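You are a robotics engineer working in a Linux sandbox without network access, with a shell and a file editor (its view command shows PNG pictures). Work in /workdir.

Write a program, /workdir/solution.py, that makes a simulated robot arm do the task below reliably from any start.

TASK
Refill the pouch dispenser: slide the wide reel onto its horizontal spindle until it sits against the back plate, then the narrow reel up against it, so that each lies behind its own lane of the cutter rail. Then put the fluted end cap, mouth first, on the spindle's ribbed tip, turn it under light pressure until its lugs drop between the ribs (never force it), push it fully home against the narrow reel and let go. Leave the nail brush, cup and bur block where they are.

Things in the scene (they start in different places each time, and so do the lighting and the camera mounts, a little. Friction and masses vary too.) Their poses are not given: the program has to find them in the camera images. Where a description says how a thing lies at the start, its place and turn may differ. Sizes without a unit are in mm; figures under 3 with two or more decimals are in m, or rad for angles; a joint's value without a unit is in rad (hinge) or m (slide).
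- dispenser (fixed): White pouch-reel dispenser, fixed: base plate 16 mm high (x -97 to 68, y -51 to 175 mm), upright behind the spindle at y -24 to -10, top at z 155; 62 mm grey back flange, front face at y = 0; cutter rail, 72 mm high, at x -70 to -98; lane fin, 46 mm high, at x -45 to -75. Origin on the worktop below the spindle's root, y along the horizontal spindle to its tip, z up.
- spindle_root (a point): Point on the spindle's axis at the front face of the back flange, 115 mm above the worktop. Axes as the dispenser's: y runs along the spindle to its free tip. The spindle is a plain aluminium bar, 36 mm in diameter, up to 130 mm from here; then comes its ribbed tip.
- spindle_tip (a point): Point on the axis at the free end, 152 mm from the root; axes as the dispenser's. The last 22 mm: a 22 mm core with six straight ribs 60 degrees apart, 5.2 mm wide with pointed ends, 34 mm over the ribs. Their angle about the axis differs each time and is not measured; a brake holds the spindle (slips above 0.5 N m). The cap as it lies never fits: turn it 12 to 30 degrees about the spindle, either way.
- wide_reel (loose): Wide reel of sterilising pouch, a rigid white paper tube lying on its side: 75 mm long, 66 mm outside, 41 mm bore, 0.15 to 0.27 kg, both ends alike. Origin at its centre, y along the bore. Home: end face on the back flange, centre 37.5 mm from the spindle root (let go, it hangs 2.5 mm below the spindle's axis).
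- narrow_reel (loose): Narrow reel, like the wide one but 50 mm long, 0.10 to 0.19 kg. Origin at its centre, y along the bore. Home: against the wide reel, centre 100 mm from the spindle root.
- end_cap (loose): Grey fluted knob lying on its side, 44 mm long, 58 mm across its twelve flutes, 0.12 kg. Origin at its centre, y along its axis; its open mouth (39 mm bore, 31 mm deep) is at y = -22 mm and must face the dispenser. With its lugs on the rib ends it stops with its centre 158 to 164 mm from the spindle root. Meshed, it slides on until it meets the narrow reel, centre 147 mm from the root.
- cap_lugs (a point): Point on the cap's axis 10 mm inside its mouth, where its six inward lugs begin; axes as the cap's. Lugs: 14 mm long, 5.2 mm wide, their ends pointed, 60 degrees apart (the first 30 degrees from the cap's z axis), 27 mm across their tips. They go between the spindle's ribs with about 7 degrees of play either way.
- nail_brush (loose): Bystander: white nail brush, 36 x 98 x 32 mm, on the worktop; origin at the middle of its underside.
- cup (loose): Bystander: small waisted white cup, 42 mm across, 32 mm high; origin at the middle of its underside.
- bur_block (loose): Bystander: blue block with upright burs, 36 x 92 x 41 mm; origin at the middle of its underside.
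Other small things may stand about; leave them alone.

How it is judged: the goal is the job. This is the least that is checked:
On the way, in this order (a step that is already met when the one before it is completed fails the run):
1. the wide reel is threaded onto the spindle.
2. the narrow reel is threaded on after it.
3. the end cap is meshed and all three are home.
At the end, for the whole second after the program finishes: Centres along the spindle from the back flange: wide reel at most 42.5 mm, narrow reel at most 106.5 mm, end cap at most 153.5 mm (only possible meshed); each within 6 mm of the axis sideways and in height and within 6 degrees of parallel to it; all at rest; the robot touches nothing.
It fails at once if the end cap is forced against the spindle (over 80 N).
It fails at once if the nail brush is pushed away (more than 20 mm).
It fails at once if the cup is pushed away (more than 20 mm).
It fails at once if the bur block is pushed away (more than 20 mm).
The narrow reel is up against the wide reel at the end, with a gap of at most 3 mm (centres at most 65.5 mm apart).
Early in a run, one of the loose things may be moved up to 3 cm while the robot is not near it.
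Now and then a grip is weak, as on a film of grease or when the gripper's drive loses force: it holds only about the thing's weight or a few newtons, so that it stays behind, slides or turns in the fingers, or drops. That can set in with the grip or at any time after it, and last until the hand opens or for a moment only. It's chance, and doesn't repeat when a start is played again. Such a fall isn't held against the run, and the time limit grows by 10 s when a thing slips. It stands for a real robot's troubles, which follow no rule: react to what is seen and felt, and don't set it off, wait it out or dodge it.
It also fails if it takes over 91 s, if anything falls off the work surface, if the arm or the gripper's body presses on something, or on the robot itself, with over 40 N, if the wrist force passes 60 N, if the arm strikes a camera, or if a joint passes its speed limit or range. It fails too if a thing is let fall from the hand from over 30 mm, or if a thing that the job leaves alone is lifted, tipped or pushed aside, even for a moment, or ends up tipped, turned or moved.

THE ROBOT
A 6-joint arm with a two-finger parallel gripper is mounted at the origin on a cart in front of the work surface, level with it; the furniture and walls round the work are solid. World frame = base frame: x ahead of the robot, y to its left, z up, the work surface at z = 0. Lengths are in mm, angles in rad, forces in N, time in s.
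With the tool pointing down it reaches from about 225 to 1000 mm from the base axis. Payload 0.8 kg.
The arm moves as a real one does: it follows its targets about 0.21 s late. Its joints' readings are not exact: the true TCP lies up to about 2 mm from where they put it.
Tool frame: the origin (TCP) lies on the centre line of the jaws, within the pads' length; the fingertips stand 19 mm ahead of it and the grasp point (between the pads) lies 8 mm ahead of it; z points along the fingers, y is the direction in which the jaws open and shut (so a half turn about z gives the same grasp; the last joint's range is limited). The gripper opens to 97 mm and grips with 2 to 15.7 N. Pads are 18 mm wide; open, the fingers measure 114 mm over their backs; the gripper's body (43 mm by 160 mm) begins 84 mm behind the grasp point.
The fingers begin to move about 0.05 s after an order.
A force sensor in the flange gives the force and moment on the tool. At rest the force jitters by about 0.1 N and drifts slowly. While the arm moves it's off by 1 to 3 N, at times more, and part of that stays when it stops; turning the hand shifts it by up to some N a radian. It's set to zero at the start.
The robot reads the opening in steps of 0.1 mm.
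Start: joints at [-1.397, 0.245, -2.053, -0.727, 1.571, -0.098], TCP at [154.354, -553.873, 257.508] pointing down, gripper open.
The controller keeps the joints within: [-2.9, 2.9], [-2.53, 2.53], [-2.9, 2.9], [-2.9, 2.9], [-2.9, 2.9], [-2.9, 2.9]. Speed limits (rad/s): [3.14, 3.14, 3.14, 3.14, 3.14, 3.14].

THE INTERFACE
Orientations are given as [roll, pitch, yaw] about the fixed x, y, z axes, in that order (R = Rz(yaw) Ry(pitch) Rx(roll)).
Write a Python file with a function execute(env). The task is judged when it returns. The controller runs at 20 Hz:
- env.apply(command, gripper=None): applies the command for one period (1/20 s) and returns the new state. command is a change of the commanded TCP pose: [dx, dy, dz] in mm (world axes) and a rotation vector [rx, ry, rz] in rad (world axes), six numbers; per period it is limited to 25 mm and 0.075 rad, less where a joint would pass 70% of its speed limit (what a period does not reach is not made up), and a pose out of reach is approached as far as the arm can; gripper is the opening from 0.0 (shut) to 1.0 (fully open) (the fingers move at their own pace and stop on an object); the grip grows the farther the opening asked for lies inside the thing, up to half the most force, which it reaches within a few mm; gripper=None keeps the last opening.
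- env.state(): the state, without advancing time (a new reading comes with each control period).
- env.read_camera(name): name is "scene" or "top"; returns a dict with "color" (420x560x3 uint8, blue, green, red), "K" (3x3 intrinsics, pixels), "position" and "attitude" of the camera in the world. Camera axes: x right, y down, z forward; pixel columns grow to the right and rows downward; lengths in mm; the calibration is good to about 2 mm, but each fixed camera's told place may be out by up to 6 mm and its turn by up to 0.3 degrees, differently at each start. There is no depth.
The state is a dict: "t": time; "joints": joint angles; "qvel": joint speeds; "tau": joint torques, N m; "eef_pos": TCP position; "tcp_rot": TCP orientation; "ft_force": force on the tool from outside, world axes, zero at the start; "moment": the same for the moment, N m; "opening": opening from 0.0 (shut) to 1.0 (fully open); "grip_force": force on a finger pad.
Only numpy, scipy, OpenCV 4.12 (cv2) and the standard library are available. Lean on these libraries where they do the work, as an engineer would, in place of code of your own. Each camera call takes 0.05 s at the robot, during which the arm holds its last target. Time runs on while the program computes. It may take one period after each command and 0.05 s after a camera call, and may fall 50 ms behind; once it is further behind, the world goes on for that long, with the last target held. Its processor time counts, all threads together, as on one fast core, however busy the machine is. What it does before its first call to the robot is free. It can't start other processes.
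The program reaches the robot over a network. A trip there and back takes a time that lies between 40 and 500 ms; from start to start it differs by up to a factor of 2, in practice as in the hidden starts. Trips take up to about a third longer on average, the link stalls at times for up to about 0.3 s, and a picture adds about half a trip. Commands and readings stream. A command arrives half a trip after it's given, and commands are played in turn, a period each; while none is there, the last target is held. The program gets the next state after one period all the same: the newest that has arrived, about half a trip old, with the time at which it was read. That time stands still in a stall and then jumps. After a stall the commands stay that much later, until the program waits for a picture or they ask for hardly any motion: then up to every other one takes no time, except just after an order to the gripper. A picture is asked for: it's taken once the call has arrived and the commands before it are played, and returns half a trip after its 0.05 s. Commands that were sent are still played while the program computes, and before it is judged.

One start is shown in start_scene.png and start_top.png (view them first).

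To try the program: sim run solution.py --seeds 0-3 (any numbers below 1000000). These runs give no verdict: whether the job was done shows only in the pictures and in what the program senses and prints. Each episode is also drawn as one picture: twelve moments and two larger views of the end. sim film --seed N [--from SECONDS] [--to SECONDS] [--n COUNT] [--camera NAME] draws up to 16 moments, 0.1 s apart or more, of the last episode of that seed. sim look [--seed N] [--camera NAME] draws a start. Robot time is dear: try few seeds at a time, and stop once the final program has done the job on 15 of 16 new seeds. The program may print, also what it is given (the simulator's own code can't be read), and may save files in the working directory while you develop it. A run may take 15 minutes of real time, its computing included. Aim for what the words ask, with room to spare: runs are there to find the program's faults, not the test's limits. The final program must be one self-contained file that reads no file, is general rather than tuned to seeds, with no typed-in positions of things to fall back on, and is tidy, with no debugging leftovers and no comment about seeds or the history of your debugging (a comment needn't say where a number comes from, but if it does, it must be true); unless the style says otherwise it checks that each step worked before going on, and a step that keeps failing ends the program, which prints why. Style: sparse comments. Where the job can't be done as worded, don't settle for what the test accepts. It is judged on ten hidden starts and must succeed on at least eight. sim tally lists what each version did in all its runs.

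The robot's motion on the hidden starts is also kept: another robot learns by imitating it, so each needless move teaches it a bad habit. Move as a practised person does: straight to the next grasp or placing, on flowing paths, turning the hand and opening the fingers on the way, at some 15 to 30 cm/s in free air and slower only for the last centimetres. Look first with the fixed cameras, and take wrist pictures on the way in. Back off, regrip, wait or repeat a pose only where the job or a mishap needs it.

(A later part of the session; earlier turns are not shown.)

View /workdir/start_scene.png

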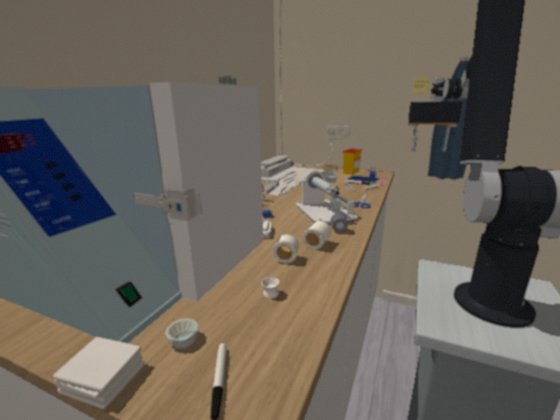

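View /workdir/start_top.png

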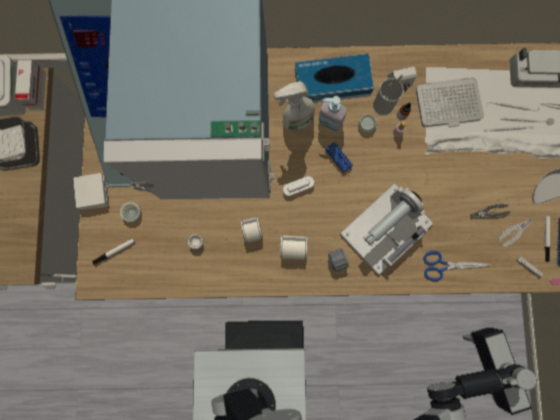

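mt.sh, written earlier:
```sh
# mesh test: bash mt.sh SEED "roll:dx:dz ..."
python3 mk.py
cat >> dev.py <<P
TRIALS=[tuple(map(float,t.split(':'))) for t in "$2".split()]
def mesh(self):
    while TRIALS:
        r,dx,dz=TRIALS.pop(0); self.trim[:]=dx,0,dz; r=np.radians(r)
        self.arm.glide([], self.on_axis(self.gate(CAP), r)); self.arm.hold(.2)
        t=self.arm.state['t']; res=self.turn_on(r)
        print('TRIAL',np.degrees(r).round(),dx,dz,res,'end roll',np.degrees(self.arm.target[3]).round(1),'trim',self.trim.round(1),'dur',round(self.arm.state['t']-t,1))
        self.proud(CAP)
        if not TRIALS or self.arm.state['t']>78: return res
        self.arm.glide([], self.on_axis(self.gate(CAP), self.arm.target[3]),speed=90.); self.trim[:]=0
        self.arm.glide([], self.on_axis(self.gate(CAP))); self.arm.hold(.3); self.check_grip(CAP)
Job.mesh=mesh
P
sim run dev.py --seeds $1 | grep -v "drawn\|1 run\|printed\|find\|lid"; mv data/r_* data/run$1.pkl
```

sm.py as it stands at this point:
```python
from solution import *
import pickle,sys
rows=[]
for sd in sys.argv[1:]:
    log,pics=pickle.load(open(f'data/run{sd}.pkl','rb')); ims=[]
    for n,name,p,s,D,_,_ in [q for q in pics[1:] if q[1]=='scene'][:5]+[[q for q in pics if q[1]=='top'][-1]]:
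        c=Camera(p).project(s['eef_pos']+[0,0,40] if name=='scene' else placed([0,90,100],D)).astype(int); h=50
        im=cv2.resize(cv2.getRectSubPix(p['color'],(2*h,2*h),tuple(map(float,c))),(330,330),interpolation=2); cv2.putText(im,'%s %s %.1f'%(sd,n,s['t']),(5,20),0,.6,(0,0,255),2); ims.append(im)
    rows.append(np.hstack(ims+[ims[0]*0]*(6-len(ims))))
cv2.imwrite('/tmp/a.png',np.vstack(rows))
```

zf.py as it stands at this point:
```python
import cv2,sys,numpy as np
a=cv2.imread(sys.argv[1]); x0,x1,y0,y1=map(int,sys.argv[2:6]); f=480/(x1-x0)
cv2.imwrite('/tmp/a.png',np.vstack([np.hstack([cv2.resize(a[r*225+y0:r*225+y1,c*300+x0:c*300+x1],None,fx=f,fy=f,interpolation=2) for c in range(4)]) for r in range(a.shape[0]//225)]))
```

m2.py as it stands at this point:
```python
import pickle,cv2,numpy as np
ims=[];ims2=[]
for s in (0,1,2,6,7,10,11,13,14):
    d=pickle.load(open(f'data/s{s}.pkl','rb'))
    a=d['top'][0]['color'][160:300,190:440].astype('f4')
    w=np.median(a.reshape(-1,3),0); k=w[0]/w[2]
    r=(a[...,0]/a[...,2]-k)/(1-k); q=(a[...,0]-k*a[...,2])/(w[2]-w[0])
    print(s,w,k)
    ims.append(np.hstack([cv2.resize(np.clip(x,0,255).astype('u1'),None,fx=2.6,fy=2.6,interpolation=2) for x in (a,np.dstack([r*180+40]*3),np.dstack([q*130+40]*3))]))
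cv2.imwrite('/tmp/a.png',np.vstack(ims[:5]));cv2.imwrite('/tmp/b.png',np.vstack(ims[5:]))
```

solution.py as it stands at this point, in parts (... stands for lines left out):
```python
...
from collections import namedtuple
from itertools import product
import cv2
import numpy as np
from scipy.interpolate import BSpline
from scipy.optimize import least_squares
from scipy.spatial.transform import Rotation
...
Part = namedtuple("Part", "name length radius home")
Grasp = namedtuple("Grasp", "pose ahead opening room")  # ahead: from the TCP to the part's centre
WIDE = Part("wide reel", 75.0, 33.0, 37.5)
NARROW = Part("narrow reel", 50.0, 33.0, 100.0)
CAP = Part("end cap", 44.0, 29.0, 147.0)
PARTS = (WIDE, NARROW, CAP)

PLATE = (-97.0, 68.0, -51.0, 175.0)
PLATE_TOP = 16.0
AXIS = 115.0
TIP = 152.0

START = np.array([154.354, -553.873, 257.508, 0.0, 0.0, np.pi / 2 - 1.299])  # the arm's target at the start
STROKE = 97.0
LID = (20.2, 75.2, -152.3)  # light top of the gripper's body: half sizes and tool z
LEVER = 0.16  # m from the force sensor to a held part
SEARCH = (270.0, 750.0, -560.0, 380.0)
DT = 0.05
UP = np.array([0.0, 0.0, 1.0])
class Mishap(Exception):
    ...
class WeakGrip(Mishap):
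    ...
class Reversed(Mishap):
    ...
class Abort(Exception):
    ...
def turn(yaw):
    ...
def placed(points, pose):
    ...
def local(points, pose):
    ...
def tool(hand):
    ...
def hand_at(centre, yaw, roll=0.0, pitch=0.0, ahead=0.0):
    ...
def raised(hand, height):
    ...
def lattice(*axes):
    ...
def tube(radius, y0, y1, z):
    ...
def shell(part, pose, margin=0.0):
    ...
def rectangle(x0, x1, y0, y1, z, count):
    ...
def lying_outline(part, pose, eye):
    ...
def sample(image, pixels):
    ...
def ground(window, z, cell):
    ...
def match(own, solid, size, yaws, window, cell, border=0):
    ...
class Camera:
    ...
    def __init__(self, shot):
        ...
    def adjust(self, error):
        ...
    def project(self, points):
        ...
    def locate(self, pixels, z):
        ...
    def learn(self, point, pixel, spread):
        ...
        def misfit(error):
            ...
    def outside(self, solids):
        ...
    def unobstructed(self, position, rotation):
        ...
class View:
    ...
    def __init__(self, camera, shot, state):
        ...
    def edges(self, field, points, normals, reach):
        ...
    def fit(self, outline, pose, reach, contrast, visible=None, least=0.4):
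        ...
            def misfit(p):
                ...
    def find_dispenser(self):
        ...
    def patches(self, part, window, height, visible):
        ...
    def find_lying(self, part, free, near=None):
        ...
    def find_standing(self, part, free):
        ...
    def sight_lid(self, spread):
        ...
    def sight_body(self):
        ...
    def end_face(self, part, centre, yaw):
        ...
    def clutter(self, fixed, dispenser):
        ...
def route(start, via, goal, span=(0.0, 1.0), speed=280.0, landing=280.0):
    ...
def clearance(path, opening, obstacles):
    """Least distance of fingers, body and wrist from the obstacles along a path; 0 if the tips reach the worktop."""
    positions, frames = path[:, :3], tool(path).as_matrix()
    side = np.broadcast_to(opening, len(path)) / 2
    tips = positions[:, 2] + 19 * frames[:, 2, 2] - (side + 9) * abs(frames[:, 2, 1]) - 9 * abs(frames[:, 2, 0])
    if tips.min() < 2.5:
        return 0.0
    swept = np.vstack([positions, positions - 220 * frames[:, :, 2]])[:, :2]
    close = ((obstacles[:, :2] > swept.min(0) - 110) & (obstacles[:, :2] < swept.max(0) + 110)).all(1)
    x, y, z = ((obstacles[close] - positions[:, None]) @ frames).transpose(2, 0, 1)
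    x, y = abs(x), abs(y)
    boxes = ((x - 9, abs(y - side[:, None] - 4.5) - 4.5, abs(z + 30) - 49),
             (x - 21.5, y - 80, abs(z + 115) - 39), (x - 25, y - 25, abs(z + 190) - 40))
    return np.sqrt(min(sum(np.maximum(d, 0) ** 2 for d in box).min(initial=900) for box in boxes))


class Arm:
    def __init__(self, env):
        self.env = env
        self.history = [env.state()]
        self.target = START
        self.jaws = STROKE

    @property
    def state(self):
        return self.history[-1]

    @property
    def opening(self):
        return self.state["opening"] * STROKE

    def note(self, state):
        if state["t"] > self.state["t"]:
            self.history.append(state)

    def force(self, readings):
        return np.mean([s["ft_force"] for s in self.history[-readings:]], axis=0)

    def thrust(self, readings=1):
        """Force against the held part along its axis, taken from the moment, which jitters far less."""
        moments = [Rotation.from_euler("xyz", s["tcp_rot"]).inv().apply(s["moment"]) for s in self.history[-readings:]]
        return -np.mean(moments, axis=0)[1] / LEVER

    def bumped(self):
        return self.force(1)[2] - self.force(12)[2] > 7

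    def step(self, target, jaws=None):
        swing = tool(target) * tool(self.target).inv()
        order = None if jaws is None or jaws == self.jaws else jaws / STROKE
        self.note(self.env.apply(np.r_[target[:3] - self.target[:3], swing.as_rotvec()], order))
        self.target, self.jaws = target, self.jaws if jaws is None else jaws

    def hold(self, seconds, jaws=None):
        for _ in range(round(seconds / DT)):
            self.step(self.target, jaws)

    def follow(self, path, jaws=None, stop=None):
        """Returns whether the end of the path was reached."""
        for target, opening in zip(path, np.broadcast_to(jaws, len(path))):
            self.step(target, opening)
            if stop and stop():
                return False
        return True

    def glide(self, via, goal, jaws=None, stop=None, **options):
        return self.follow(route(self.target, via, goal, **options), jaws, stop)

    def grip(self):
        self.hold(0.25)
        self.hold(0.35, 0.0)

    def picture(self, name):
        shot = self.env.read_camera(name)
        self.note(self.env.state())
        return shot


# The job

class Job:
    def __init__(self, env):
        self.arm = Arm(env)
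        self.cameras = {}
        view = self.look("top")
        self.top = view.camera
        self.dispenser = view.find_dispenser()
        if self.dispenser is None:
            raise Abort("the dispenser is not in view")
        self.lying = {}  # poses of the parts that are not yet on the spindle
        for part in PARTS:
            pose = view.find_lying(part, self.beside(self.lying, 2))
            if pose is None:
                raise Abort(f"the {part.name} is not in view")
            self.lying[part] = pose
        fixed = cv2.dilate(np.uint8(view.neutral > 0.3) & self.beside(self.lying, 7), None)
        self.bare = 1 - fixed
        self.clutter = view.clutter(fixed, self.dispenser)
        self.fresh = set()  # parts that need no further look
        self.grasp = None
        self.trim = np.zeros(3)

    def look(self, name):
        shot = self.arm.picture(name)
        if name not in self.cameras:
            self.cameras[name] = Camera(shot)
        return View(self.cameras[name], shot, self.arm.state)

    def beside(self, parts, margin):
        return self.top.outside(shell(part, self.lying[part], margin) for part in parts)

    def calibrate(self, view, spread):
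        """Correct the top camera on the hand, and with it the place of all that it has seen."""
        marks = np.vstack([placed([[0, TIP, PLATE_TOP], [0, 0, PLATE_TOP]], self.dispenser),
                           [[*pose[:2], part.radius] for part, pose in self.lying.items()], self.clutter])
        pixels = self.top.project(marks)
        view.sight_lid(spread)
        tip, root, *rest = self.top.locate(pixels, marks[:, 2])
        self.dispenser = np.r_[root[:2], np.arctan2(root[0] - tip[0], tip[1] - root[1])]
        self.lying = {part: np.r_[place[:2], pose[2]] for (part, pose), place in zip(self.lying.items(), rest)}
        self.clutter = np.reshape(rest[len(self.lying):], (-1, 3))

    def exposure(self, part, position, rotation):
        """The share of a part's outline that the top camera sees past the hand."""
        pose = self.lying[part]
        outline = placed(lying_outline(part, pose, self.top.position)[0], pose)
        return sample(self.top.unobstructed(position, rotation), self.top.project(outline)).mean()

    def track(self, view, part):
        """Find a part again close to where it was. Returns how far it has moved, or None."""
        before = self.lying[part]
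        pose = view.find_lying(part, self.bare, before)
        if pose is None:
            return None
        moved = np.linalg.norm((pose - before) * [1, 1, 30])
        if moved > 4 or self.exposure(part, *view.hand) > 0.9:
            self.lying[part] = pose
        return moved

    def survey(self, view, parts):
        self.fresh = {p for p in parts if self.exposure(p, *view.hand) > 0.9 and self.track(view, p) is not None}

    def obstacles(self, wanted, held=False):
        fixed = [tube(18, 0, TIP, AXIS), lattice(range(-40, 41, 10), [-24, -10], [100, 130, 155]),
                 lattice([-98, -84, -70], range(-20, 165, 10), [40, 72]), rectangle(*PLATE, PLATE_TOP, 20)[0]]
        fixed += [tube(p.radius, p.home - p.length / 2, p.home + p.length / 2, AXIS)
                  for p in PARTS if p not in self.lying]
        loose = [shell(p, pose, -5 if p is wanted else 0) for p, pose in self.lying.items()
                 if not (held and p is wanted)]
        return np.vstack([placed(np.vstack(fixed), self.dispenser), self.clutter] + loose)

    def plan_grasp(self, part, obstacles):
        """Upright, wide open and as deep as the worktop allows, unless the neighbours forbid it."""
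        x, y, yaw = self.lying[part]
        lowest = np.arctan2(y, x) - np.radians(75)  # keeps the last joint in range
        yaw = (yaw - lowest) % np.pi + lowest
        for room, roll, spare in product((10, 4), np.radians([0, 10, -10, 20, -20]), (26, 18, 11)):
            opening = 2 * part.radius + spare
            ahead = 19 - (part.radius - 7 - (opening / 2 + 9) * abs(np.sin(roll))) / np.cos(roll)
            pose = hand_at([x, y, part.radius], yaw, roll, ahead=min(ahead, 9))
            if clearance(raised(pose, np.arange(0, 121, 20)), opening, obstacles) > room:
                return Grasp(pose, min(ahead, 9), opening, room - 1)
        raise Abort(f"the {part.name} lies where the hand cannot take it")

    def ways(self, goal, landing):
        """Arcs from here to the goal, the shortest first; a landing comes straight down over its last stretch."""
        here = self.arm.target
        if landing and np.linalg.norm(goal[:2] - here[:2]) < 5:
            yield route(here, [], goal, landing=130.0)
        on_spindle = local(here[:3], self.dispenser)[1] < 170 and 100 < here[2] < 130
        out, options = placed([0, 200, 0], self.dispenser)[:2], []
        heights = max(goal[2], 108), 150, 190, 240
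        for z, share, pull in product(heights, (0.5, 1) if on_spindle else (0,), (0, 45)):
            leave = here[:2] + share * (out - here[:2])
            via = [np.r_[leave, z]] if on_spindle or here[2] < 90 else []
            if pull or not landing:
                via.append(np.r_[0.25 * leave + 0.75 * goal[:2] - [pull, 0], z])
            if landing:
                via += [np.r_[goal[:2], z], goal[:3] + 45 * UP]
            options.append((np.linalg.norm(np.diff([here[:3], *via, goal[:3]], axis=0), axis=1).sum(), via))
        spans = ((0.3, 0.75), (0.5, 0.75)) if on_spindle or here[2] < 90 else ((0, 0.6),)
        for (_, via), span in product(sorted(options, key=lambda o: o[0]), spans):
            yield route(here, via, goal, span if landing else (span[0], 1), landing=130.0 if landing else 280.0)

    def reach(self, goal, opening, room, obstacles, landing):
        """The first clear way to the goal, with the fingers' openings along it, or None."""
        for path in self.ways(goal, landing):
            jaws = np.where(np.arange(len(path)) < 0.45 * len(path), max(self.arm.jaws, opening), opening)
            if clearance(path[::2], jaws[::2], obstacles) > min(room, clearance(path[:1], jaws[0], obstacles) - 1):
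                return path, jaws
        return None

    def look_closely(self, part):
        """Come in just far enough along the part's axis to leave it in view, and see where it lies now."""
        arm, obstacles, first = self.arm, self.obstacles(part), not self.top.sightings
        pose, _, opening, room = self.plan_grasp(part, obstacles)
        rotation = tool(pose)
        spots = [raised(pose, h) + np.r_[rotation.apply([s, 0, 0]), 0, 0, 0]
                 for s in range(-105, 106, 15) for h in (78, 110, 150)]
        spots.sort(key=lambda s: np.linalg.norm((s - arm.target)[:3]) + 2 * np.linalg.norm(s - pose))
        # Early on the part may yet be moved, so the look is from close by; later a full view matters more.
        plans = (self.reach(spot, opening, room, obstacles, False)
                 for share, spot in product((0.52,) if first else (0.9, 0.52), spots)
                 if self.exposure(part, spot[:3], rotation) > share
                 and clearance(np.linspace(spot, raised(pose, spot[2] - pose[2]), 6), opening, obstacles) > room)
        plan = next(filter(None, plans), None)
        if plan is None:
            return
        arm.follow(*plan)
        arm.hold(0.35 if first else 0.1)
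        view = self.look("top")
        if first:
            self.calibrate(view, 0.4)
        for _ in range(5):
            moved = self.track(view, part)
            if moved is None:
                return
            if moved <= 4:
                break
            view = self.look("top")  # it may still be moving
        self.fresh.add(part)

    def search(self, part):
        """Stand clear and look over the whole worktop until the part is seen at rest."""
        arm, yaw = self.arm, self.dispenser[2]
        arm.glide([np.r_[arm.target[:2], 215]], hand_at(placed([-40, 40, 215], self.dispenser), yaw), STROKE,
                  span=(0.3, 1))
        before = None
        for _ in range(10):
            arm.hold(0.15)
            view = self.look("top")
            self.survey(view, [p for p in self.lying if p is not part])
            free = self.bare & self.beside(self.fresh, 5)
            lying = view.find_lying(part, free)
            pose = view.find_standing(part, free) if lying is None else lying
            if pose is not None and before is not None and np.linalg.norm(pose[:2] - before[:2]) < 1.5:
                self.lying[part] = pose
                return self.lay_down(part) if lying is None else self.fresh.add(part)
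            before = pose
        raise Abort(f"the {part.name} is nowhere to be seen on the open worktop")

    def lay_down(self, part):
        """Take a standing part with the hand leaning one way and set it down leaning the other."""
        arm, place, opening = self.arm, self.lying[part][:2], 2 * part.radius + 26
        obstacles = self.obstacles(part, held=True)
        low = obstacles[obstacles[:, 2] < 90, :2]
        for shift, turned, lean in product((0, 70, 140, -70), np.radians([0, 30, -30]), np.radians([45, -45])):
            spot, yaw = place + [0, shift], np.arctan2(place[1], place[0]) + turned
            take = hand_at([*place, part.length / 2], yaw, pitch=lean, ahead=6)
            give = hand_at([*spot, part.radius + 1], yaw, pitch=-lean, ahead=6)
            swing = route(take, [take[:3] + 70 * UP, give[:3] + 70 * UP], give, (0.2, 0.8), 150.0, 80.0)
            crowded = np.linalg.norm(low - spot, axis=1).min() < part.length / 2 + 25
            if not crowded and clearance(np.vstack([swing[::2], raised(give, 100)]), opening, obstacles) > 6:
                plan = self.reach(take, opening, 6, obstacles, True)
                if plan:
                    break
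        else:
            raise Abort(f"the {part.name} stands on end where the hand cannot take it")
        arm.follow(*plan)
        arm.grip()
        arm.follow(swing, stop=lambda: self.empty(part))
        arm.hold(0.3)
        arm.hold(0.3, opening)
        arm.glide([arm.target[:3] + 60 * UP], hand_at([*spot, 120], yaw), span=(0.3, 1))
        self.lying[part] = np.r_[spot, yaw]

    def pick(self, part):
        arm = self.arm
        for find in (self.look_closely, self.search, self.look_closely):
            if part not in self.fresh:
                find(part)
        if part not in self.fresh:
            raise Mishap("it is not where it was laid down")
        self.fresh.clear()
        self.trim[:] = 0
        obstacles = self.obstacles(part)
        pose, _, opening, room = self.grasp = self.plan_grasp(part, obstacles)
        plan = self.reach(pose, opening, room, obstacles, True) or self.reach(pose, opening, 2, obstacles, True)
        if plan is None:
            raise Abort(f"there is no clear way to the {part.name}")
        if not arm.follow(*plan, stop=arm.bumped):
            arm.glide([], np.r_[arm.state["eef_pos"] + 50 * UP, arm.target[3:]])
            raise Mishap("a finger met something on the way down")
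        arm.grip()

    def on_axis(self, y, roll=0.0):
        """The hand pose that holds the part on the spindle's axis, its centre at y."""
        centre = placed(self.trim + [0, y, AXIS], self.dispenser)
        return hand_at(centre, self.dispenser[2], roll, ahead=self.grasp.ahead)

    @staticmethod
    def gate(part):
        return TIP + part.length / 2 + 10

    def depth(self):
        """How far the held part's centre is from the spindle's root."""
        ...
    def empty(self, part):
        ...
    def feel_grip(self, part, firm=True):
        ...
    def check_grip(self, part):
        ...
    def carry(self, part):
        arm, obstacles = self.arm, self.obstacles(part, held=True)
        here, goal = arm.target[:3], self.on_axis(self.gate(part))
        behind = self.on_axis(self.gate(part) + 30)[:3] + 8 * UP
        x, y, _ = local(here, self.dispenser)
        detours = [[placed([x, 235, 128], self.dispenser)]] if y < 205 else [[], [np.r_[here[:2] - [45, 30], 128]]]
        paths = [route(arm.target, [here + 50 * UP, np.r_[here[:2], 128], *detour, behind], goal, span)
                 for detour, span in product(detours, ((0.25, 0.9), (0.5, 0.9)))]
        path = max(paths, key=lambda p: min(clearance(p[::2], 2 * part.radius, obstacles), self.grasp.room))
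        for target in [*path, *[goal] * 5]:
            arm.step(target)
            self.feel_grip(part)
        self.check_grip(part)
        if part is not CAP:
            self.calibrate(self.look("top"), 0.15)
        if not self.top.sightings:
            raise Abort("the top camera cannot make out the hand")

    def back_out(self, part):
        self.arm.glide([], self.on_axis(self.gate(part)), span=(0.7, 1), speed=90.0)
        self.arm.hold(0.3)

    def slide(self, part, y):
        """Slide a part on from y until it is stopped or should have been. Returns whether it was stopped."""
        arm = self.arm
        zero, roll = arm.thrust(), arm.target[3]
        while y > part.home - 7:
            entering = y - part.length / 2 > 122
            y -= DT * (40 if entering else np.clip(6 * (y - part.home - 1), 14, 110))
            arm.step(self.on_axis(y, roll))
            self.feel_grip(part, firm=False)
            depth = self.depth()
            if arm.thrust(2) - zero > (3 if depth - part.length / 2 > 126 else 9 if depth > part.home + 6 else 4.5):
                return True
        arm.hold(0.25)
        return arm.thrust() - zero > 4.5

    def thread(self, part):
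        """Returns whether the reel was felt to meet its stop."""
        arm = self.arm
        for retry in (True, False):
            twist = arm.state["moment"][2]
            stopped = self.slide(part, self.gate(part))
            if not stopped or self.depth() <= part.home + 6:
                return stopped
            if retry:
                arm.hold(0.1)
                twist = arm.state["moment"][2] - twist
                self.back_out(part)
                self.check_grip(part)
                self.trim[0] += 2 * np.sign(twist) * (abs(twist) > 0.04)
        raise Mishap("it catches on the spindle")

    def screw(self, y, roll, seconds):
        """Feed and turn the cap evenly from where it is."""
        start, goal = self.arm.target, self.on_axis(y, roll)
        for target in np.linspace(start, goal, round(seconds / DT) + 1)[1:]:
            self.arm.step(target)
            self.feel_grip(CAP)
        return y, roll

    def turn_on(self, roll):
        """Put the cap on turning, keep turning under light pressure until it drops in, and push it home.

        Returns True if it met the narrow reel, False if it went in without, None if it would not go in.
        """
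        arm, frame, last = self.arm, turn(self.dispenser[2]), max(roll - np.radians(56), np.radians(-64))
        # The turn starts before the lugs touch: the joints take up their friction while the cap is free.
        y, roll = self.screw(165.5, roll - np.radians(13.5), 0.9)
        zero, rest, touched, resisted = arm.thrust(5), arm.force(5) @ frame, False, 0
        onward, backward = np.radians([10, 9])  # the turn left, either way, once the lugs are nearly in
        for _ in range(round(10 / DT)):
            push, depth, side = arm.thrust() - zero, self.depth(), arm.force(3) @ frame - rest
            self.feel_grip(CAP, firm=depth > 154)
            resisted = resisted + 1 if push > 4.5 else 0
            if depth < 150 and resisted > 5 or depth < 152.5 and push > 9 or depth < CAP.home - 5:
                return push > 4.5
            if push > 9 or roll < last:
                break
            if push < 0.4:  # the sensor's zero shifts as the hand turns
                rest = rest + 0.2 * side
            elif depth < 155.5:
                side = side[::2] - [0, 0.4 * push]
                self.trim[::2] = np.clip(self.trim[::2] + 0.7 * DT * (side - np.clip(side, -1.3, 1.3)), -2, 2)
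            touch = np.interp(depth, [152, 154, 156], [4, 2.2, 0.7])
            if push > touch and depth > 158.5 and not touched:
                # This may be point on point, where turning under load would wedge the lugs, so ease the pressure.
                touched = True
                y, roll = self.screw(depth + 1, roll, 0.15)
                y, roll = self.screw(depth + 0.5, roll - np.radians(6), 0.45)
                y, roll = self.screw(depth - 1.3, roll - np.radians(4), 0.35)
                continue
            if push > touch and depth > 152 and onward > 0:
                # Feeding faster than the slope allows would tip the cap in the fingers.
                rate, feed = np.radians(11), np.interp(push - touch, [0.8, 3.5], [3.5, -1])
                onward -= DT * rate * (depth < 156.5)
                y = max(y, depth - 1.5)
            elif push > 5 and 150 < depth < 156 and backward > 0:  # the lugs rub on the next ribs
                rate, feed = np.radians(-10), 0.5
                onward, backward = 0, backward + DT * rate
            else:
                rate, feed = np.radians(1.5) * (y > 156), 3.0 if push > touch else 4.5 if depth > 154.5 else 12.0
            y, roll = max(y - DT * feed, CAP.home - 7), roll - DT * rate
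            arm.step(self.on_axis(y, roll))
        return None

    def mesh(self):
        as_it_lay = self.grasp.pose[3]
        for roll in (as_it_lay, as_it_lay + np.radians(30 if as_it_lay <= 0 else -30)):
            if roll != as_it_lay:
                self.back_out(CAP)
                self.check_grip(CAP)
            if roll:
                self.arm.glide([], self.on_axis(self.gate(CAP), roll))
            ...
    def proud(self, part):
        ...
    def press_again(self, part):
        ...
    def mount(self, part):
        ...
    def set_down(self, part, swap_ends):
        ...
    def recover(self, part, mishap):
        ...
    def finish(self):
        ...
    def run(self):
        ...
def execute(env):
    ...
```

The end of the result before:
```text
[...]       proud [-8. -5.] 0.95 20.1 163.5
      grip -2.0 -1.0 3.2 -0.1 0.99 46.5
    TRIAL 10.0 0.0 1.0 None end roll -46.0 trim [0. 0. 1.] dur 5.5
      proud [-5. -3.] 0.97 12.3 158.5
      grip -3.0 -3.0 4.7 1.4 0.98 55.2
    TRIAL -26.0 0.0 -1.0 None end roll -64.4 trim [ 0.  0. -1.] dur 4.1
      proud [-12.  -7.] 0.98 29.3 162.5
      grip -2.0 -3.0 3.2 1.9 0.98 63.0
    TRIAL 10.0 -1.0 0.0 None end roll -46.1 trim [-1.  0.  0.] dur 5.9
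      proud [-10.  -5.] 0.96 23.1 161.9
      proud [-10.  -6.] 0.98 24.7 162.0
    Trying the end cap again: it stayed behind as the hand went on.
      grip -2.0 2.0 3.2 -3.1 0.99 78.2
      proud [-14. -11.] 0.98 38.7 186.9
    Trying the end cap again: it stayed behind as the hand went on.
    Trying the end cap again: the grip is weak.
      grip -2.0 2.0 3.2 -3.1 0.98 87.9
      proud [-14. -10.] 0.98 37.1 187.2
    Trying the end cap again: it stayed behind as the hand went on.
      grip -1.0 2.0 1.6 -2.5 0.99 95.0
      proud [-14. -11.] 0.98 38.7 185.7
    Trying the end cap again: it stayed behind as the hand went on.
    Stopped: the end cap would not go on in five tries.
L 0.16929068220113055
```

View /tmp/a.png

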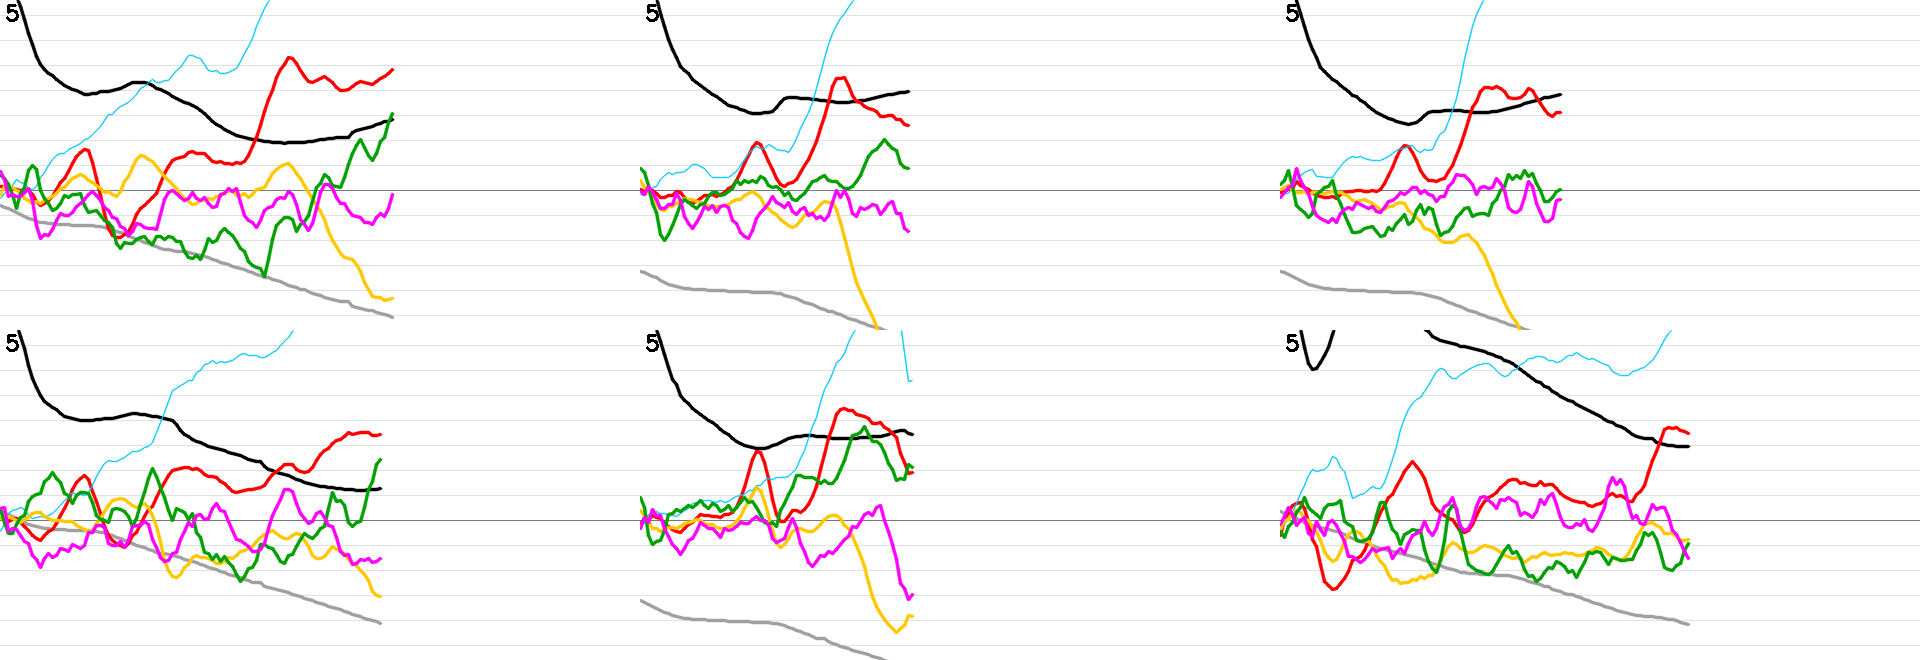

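```bash
cd /workdir && cat > sl.py <<'E'
from solution import *
import pickle,sys
W,H=480,260; ims=[]
for sd in sys.argv[1:]:
    log,pics=pickle.load(open(f'data/run{sd}.pkl','rb')); segs=[];prev=''
    for l in log:
        if l[0]=='slide':
            if prev!='slide': segs.append([])
            segs[-1].append(l)
        prev=l[0]
    for seg in segs[:2]:
        rows=[]
        for n,p,s,g,D in seg:
            R=Rotation.from_euler('xyz',s['tcp_rot']); M=R.inv().apply(s['moment'])/.165; q=local(s['eef_pos'],D)
            rows.append(np.r_[q[0],q[1]/40,q[2]-108,s['ft_force']@turn(D[2]),M[0],-M[1]])
        r=np.array(rows); r[:,3:]-=r[:6,3:].mean(0)
        im=np.full((H,W,3),255,'u1'); x=np.arange(len(r))*W/65
        for k in range(-5,6): cv2.line(im,(0,130-25*k),(W,130-25*k),(225,225,225) if k else (120,120,120))
        for k,c in ((0,(0,0,0)),(1,(160,160,160)),(3,(255,200,0)),(5,(0,200,255)),(6,(0,160,0)),(7,(0,0,255))):
            cv2.polylines(im,[np.c_[x,130-25*r[:,k]].astype('i4')],False,c,2 if k in(0,6,7) else 1,cv2.LINE_AA)
        cv2.putText(im,sd,(5,20),0,.7,(0,0,0),2); ims.append(im)
ims+=[ims[0]*0]*(-len(ims)%4)
cv2.imwrite('/tmp/a.png',np.vstack([np.hstack(ims[i:i+4]) for i in range(0,len(ims),4)]))
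E
python3 sl.py 5 14 0 2 3 4 6 7 8 12; python3 - <<'E'
from solution import *
import pickle
np.set_printoptions(precision=1,suppress=True,linewidth=200)
for sd in (5,14):
    log,pics=pickle.load(open(f'data/run{sd}.pkl','rb'))
    print(sd)
    for i,(n,p,s,g,D) in enumerate(log):
        q=local(s['eef_pos'],D)
        if n=='mesh' and q[1]>178 and i%9==0:
            R=Rotation.from_euler('xyz',s['tcp_rot']); print('%.1f %.0f'%(s['t'],np.degrees(s['tcp_rot'][0])%360-180),q,s['ft_force']@turn(D[2]),R.inv().apply(s['moment'])/.165)
E
```

View /tmp/a.png

```text
5
22.4 0 [  0.4 184.3 112.1] [-0.3 -0.3 -0.6] [-0.1  0.  -0.1]
29.6 -53 [ -0.4 184.3 112.4] [ 4.6 -0.6 -3.8] [ 5.2 -0.1  0.7]
30.0 -30 [  1.5 186.  110.7] [ 3.3 -0.7 -0.5] [3.  0.1 0.4]
30.4 -5 [  2.2 185.9 110.5] [-0.7 -0.4 -0.6] [ 0.2  0.1 -0.1]
31.2 -0 [ -0.5 183.6 112.5] [ 0.  -0.7 -0.2] [ 0.1  0.4 -0. ]
31.6 -17 [ -5.6 186.6 109.8] [ 1.3 -0.6 -1.4] [1.7 0.3 0.2]
37.2 -63 [ -1.3 183.  113.2] [ 4.3 -0.8 -4. ] [6.  0.1 1. ]
37.8 -45 [  2.2 185.5 112.1] [ 2.6  0.3 -1.9] [ 4.4 -0.2  0.5]
38.2 -17 [  2.8 185.9 110.8] [ 0.1 -1.  -1.3] [1.4 0.2 0.1]
38.9 -0 [  1.  184.1 113.1] [-1.1 -0.6 -1. ] [-0.4  0.2  0. ]
39.4 -14 [ -5.2 186.8 109.4] [ 1.2  0.1 -1. ] [1.4 0.1 0.1]
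45.0 -64 [ -0.8 181.5 113.5] [ 4.2  0.1 -4.8] [ 6.1 -0.4  0.6]
45.5 -46 [  2.5 185.6 111.9] [ 4.5 -0.8 -3.7] [ 4.4 -0.1  0.5]
45.9 -18 [  2.9 185.7 111. ] [ 1.6 -0.8  0. ] [ 1.7 -0.   0.1]
46.5 -0 [  1.4 184.1 113.3] [-0.7 -0.  -1.2] [-0.3  0.1  0.2]
47.0 4 [  0.9 183.5 114.1] [-1.9 -0.6 -1.3] [-1.   0.2 -0.1]
54.0 -44 [  0.  184.  113.5] [ 3.6 -0.6 -2.9] [ 4.4 -0.1  0.7]
54.5 -30 [  1.8 185.  112.9] [ 2.3 -0.5 -1.9] [3.  0.1 0.3]
54.8 -11 [  1.8 185.4 111.1] [ 0.1  0.4 -0.7] [1. 0. 0.]
55.6 -3 [ -4.2 186.6 110.3] [-1.3 -0.7 -0.7] [-0.   0.2  0. ]
56.1 -22 [ -4.9 186.1 111.3] [ 1.4 -1.1 -1.8] [2.1 0.2 0.3]
61.8 -59 [  1.6 184.4 112. ] [ 3.7  0.  -4. ] [ 5.7 -0.3  0.7]
62.2 -32 [  2.4 185.8 111.2] [ 1.7  0.2 -1.8] [ 3.2 -0.   0.4]
62.7 -6 [  2.7 185.7 111.4] [-0.8 -0.2 -2.1] [0.1 0.2 0. ]
63.3 1 [  0.8 183.6 114.1] [-1.3  0.2 -1. ] [-0.4 -0.2 -0.4]
14
25.3 -0 [  0.5 184.4 112.2] [ 0.7  0.3 -1.7] [ 0.1  0.1 -0.1]
34.7 -47 [ -3.5 180.8 112. ] [-0.4 -0.1 -0.7] [ 2.8 -0.   0.1]
35.1 -38 [  2.1 185.1 111.7] [-1.3  0.1 -0.6] [ 2.7 -0.  -0.1]
35.6 -10 [  2.7 185.4 110.9] [ 0.2  0.2 -1.2] [ 0.7 -0.  -0.1]
36.3 -0 [  0.6 184.1 112. ] [ 0.5  0.1 -1.4] [-0.  -0.  -0.1]
44.7 -42 [ -1.4 183.3 112.3] [-1.5 -1.4 -1.2] [2.7 0.  0.1]
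45.1 -26 [  2.6 185.1 111.5] [-0.2  0.5  0.5] [1.9 0.1 0. ]
45.6 -3 [  2.6 185.1 111.4] [-0.1 -0.4 -0.7] [ 0.1 -0.   0. ]
46.2 -2 [ -3.4 184.7 111.6] [ 0.3 -0.1 -0.7] [-0.1  0.1  0. ]
46.7 -24 [ -5.8 187.2 114. ] [-0.3 -0.6 -0.7] [1.7 0.  0.1]
53.3 -52 [ -2.2 183.1 112.4] [-1.3  0.  -0.2] [ 3.2  0.1 -0. ]
53.7 -31 [  2.  185.4 111. ] [-1.1  0.3 -0.9] [2.1 0.1 0.1]
54.2 -6 [  2.7 185.1 110.8] [ 0.3  0.2 -1.2] [0.3 0.2 0. ]
54.9 -0 [  0.4 184.1 111.8] [ 0.4 -0.7 -1.7] [-0.1  0.   0. ]
64.2 -41 [  2.3 184.2 112.2] [ 0.1 -0.3 -1.1] [2.8 0.1 0.2]
64.7 -15 [  3.1 185.3 110.8] [ 0.6 -0.7 -0.4] [1.  0.1 0.2]
65.4 -0 [  0.9 184.2 111.8] [-0.4 -0.3 -1.6] [0.  0.1 0.1]
65.9 -5 [ -4.5 187.  110.5] [ 0.   0.4 -0.7] [ 0.3 -0.1  0. ]
72.5 -42 [ -4.4 180.  110.8] [-0.8 -1.  -2.1] [ 2.6 -0.3  0.1]
73.0 -32 [  2.2 185.  111.3] [-0.7  0.5 -0.1] [ 2.4 -0.1  0. ]
73.4 -8 [  2.6 185.3 110.7] [-0.5 -0.8 -0.3] [0.5 0.1 0. ]
74.1 -0 [  0.3 184.1 111.8] [-0.2 -1.  -1. ] [-0.1  0.1  0. ]
```

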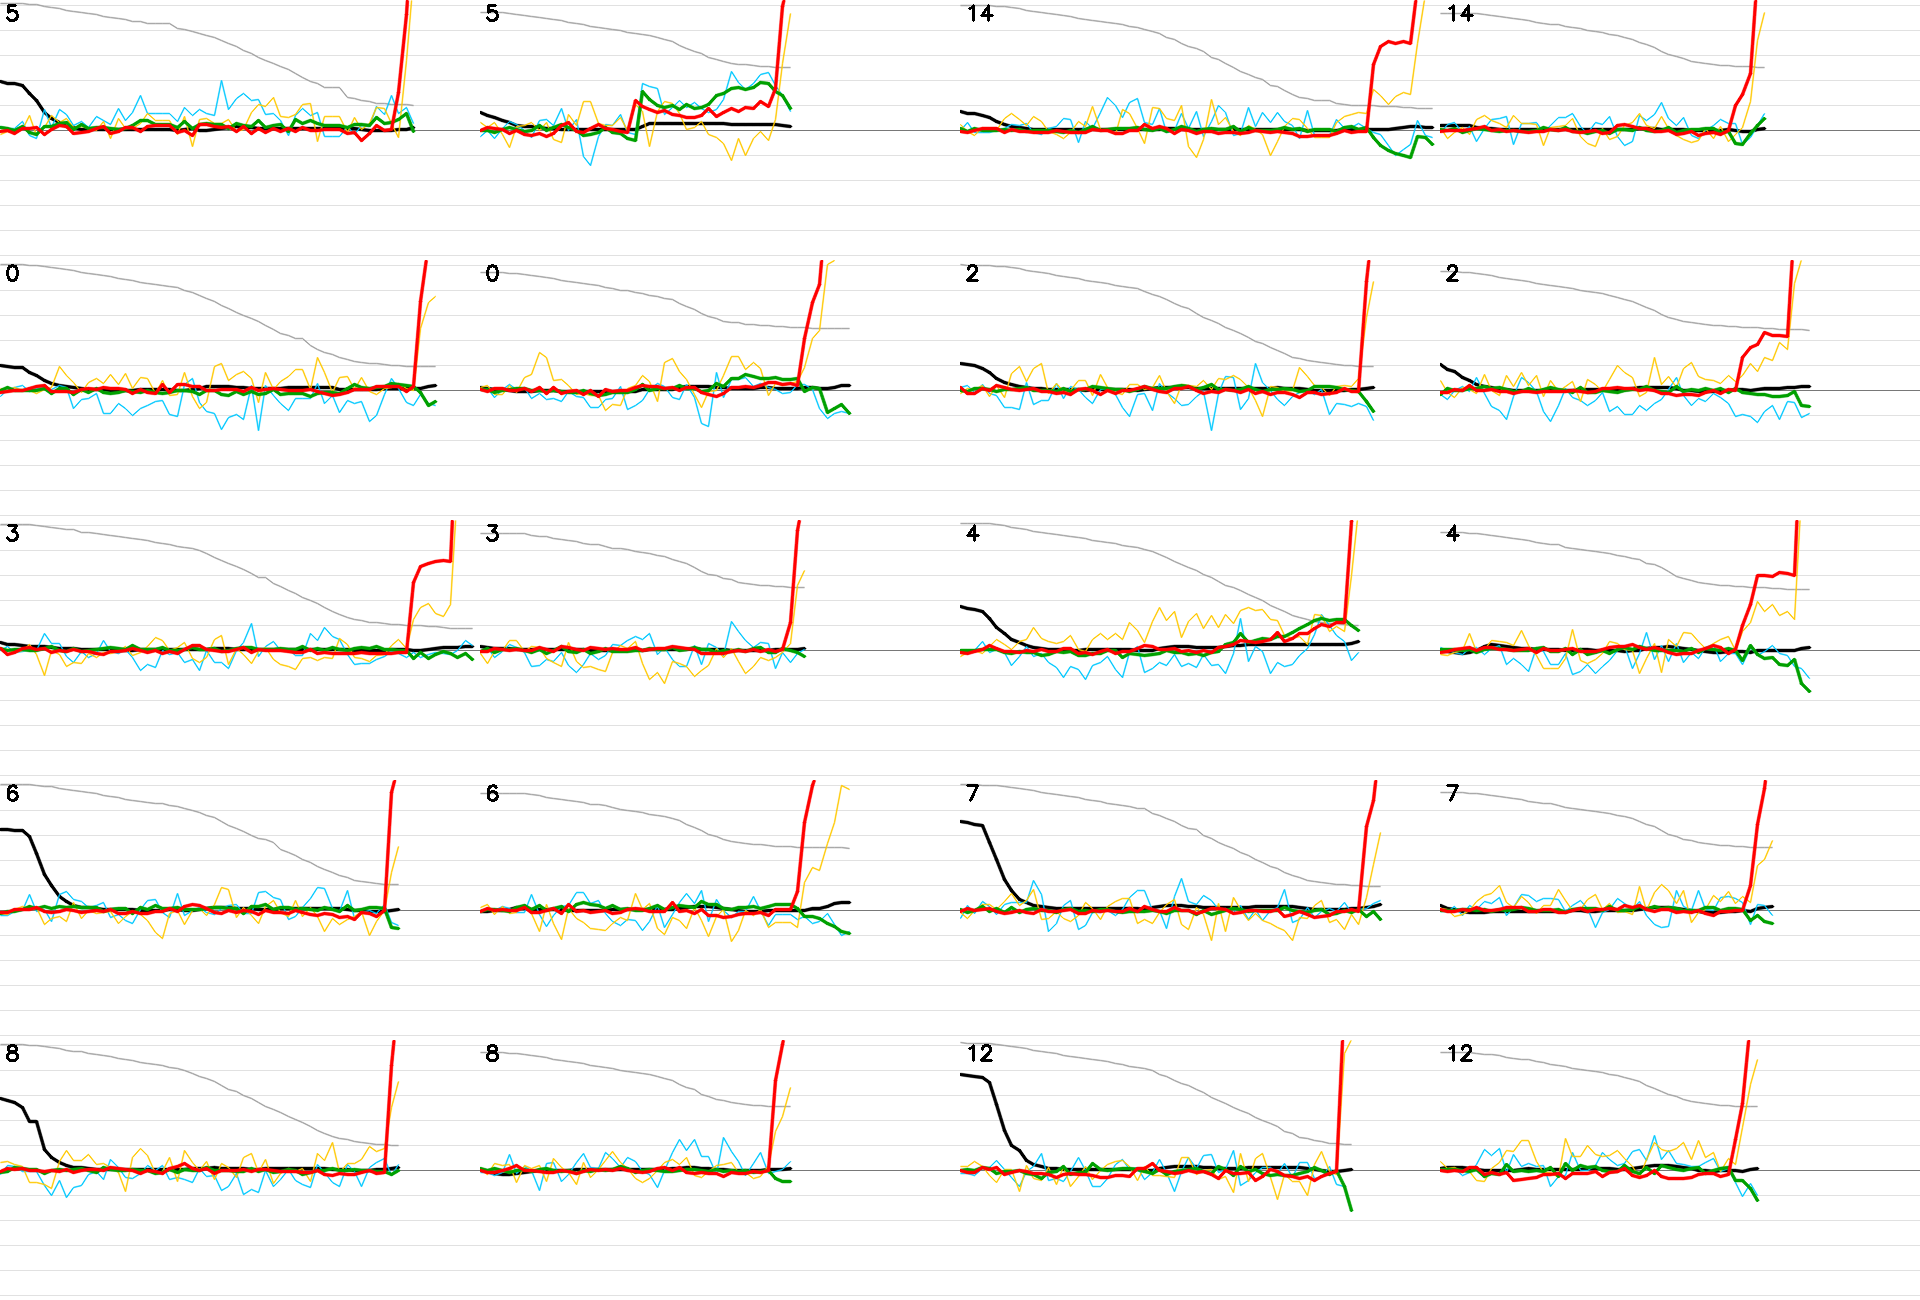

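```bash
cd /workdir && cat /tmp/h.py - <<'E' | python3 -
between("    def thrust(self","    def bumped",'''    def load(self, readings):
        """Force on the held part, across and along its axis, taken from the moment, which jitters far less."""
        moments = [Rotation.from_euler("xyz", s["tcp_rot"]).inv().apply(s["moment"]) for s in self.history[-readings:]]
        return np.mean(moments, axis=0)[:2] * [1, -1] / LEVER

    def thrust(self, readings=1):
        return self.load(readings)[1]

''')
rep('''        self.trim = np.zeros(3)
''','''        self.trim = np.zeros(3)
        self.felt = {}  # sideways place of the spindle's axis, as each reel felt it
''')
between("    def on_axis","    @staticmethod",'''    def on_axis(self, y, roll=0.0, aside=0.0):
        """The hand pose that holds the part on the spindle's axis, its centre at y."""
        x = aside + np.mean([*self.felt.values()] or 0)
        return hand_at(placed(self.trim + [x, y, AXIS], self.dispenser), self.dispenser[2], roll, ahead=self.grasp.ahead)

''')
rep('''        if part is not CAP:
            self.calibrate''','''        if part is WIDE and not self.felt:
            self.calibrate''')
between("    def slide(self","    def thread",'''    def slide(self, part, y, drift=0.0):
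        """Slide a part on from y until it is stopped or should have been. Returns whether it was stopped.

        A reel may drift sideways, in mm/s, until its bore brushes the bar: that places the axis for the cap.
        """
        arm, aside = self.arm, 0.0
        zero, roll = arm.load(3), arm.target[3]
        while y > part.home - 7:
            front = y - part.length / 2
            y -= DT * (40 if front > 122 else np.clip(6 * (y - part.home - 1), 14, 100))
            aside = np.clip(aside + DT * drift * (front < 128), -4, 4) if drift else 0.6 * aside
            arm.step(self.on_axis(y, roll, aside))
            self.feel_grip(part, firm=False)
            depth, (side, push) = self.depth(), arm.load(2) - zero
            if push > (3 if depth - part.length / 2 > 126 else 9 if depth > part.home + 6 else 4.5):
                return True
            if drift and depth < part.home + 3:
                drift = 0.0
            elif drift and depth - part.length / 2 < 127 and abs(side) > 0.7:
                before, drift = self.on_axis(y), 0.0
                self.felt[part] = local(arm.state["eef_pos"], self.dispenser)[0] + BORE_PLAY * np.sign(side)
                aside += ((before - self.on_axis(y))[:3] @ turn(self.dispenser[2]))[0]
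                print("  felt", part.name, round(self.felt[part], 2), round(side, 1), depth.round(1))  #D
        arm.hold(0.25)
        return arm.thrust() - zero[1] > 4.5

''')
rep("stopped = self.slide(part, self.gate(part))","stopped = self.slide(part, self.gate(part), -3.5 if part is WIDE else 5.5)")
rep("TIP = 152.0\n","TIP = 152.0\nBORE_PLAY = 2.4  # how far a held reel goes sideways before it brushes the bar\n")
between("    def turn_on","    def mesh",'''    def turn_on(self, roll):
        """Put the cap on turning, keep turning under light pressure until it drops in, and push it home.

        Returns True if it met the narrow reel, False if it went in without, None if it would not go in.
        """
        arm, frame, last = self.arm, turn(self.dispenser[2]), max(roll - np.radians(56), np.radians(-64))
        # The turn starts before the lugs touch: the joints take up their friction while the cap is free.
        y, roll = self.screw(165.5, roll - np.radians(13.5), 0.9)
        zero, rest, touched, resisted = arm.thrust(5), arm.force(5) @ frame, False, 0
        sense, best, idle = -np.radians(1), np.inf, 0.0  # idle: degrees turned since the cap last got deeper
        for _ in range(round(10 / DT)):
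            push, depth, side = arm.thrust() - zero, self.depth(), arm.force(3) @ frame - rest
            self.feel_grip(CAP, firm=depth > 154)
            resisted = resisted + 1 if push > 4.5 else 0
            if depth < 150 and resisted > 5 or depth < 152.5 and push > 9 or depth < CAP.home - 5:
                return push > 4.5
            if push > 9 or roll < last:
                break
            if push < 0.4:  # the sensor's zero shifts as the hand turns
                rest = rest + 0.2 * side
            elif depth < 155.5:
                side = side[::2] - [0, 0.4 * push]
                self.trim[::2] = np.clip(self.trim[::2] + 0.7 * DT * (side - np.clip(side, -1.3, 1.3)), -2, 2)
            if 156.5 < depth < best - 0.5:
                best, idle = depth, 0.0
            excess = push - np.interp(depth, [152, 154, 156], [4, 2.2, 0.7])
            if excess > 0 and depth > 158.5 and not touched:
                # This may be point on point, where turning under load would wedge the lugs, so ease the pressure.
                touched, degrees = True, np.interp(depth, [158.5, 161.5], [6, 10])
                y, roll = self.screw(depth + 1, roll, 0.15)
                y, roll = self.screw(depth + 0.5, roll + 0.6 * degrees * sense, 0.045 * degrees)
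                y, roll = self.screw(depth - 1.2, roll + 0.4 * degrees * sense, 0.035 * degrees)
            elif excess > 2 and depth > 150.5 and idle > 11:  # the gap lies the other way
                sense, best, idle = -sense, np.inf, 0.0
                y, roll = self.screw(depth + 1, roll + 15 * sense, 0.9)
                arm.hold(0.2)
            else:
                if excess > 0 and depth > 152 and idle <= 11:
                    # Feeding faster than the slope allows would tip the cap in the fingers.
                    rate, feed = 11.0, np.interp(excess, [0.8, 3.5], [3.5, -1])
                    y, idle = max(y, depth - 1.5), idle + DT * rate
                else:
                    rate, feed = 1.5 * (y > 156), 3.0 if excess > 0 else 4.5 if depth > 154.5 else 12.0
                y, roll = max(y - DT * feed, CAP.home - 7), roll + DT * rate * sense
                arm.step(self.on_axis(y, roll))
        return None

''')
E
sed -i 's/^Job.mesh=mesh/    return _mesh(self)\n_mesh=Job.mesh; Job.mesh=mesh/' mt.sh
bash mt.sh 5 "0:0:0 -17:0:0 -26:0:0 17:0:0 -17:1:0"; python3 tm.py 5; cp /tmp/a.png /tmp/b.png; python3 sl.py 5; python3 -c "
import cv2,numpy as np
cv2.imwrite('/tmp/a.png',np.vstack([cv2.imread('/tmp/a.png'),cv2.imread('/tmp/b.png')]))"
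```

View /tmp/a.png

```text
seed 5: ran (70.68 s, 0.34 s of it while the program computed)
  peaks (forces smoothed over 0.04 s; joint_speed as a share of its limit): {'wrist_N': 13.15, 'joint_speed': 0.49}
      grip 0.0 -2.0 -0.0 2.0 0.97 6.8
      felt wide reel 2.26 0.7 160.3
      grip -1.0 0.0 1.6 -0.5 0.97 15.9
      felt narrow reel 2.31 -1.1 112.9
      grip -1.0 1.0 1.6 -1.5 0.99 22.1
    TRIAL 0.0 0.0 0.0 True end roll -26.9 trim [0. 0. 0.] dur 5.9
      proud [0. 0.] 0.99 0.0 145.1
      grip -2.0 0.0 3.2 -1.1 0.98 30.9
    TRIAL -17.0 0.0 0.0 True end roll -33.7 trim [0. 0. 0.] dur 5.1
      proud [0. 0.] 0.99 0.0 143.8
      grip -3.0 -1.0 4.7 -0.6 0.98 39.2
    TRIAL -26.0 0.0 0.0 None end roll -64.2 trim [0. 0. 0.] dur 5.2
      proud [-7. -6.] 0.98 20.1 158.1
      grip -3.0 -3.0 4.7 1.4 0.98 48.2
    TRIAL 17.0 0.0 0.0 True end roll -27.4 trim [0.1 0.  0. ] dur 8.0
      proud [0. 1.] 0.98 -1.6 141.8
      grip -4.0 -2.0 6.3 -0.1 0.98 59.2
    TRIAL -17.0 1.0 0.0 False end roll -33.7 trim [1. 0. 0.] dur 5.1
      proud [1. 1.] 0.98 -3.1 141.9
      proud [1. 1.] 0.98 -3.1 141.9
      proud [ 0. -1.] 0.98 1.6 239.9
    Done: both reels and the end cap are home.
L 0.16929068220113055
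```

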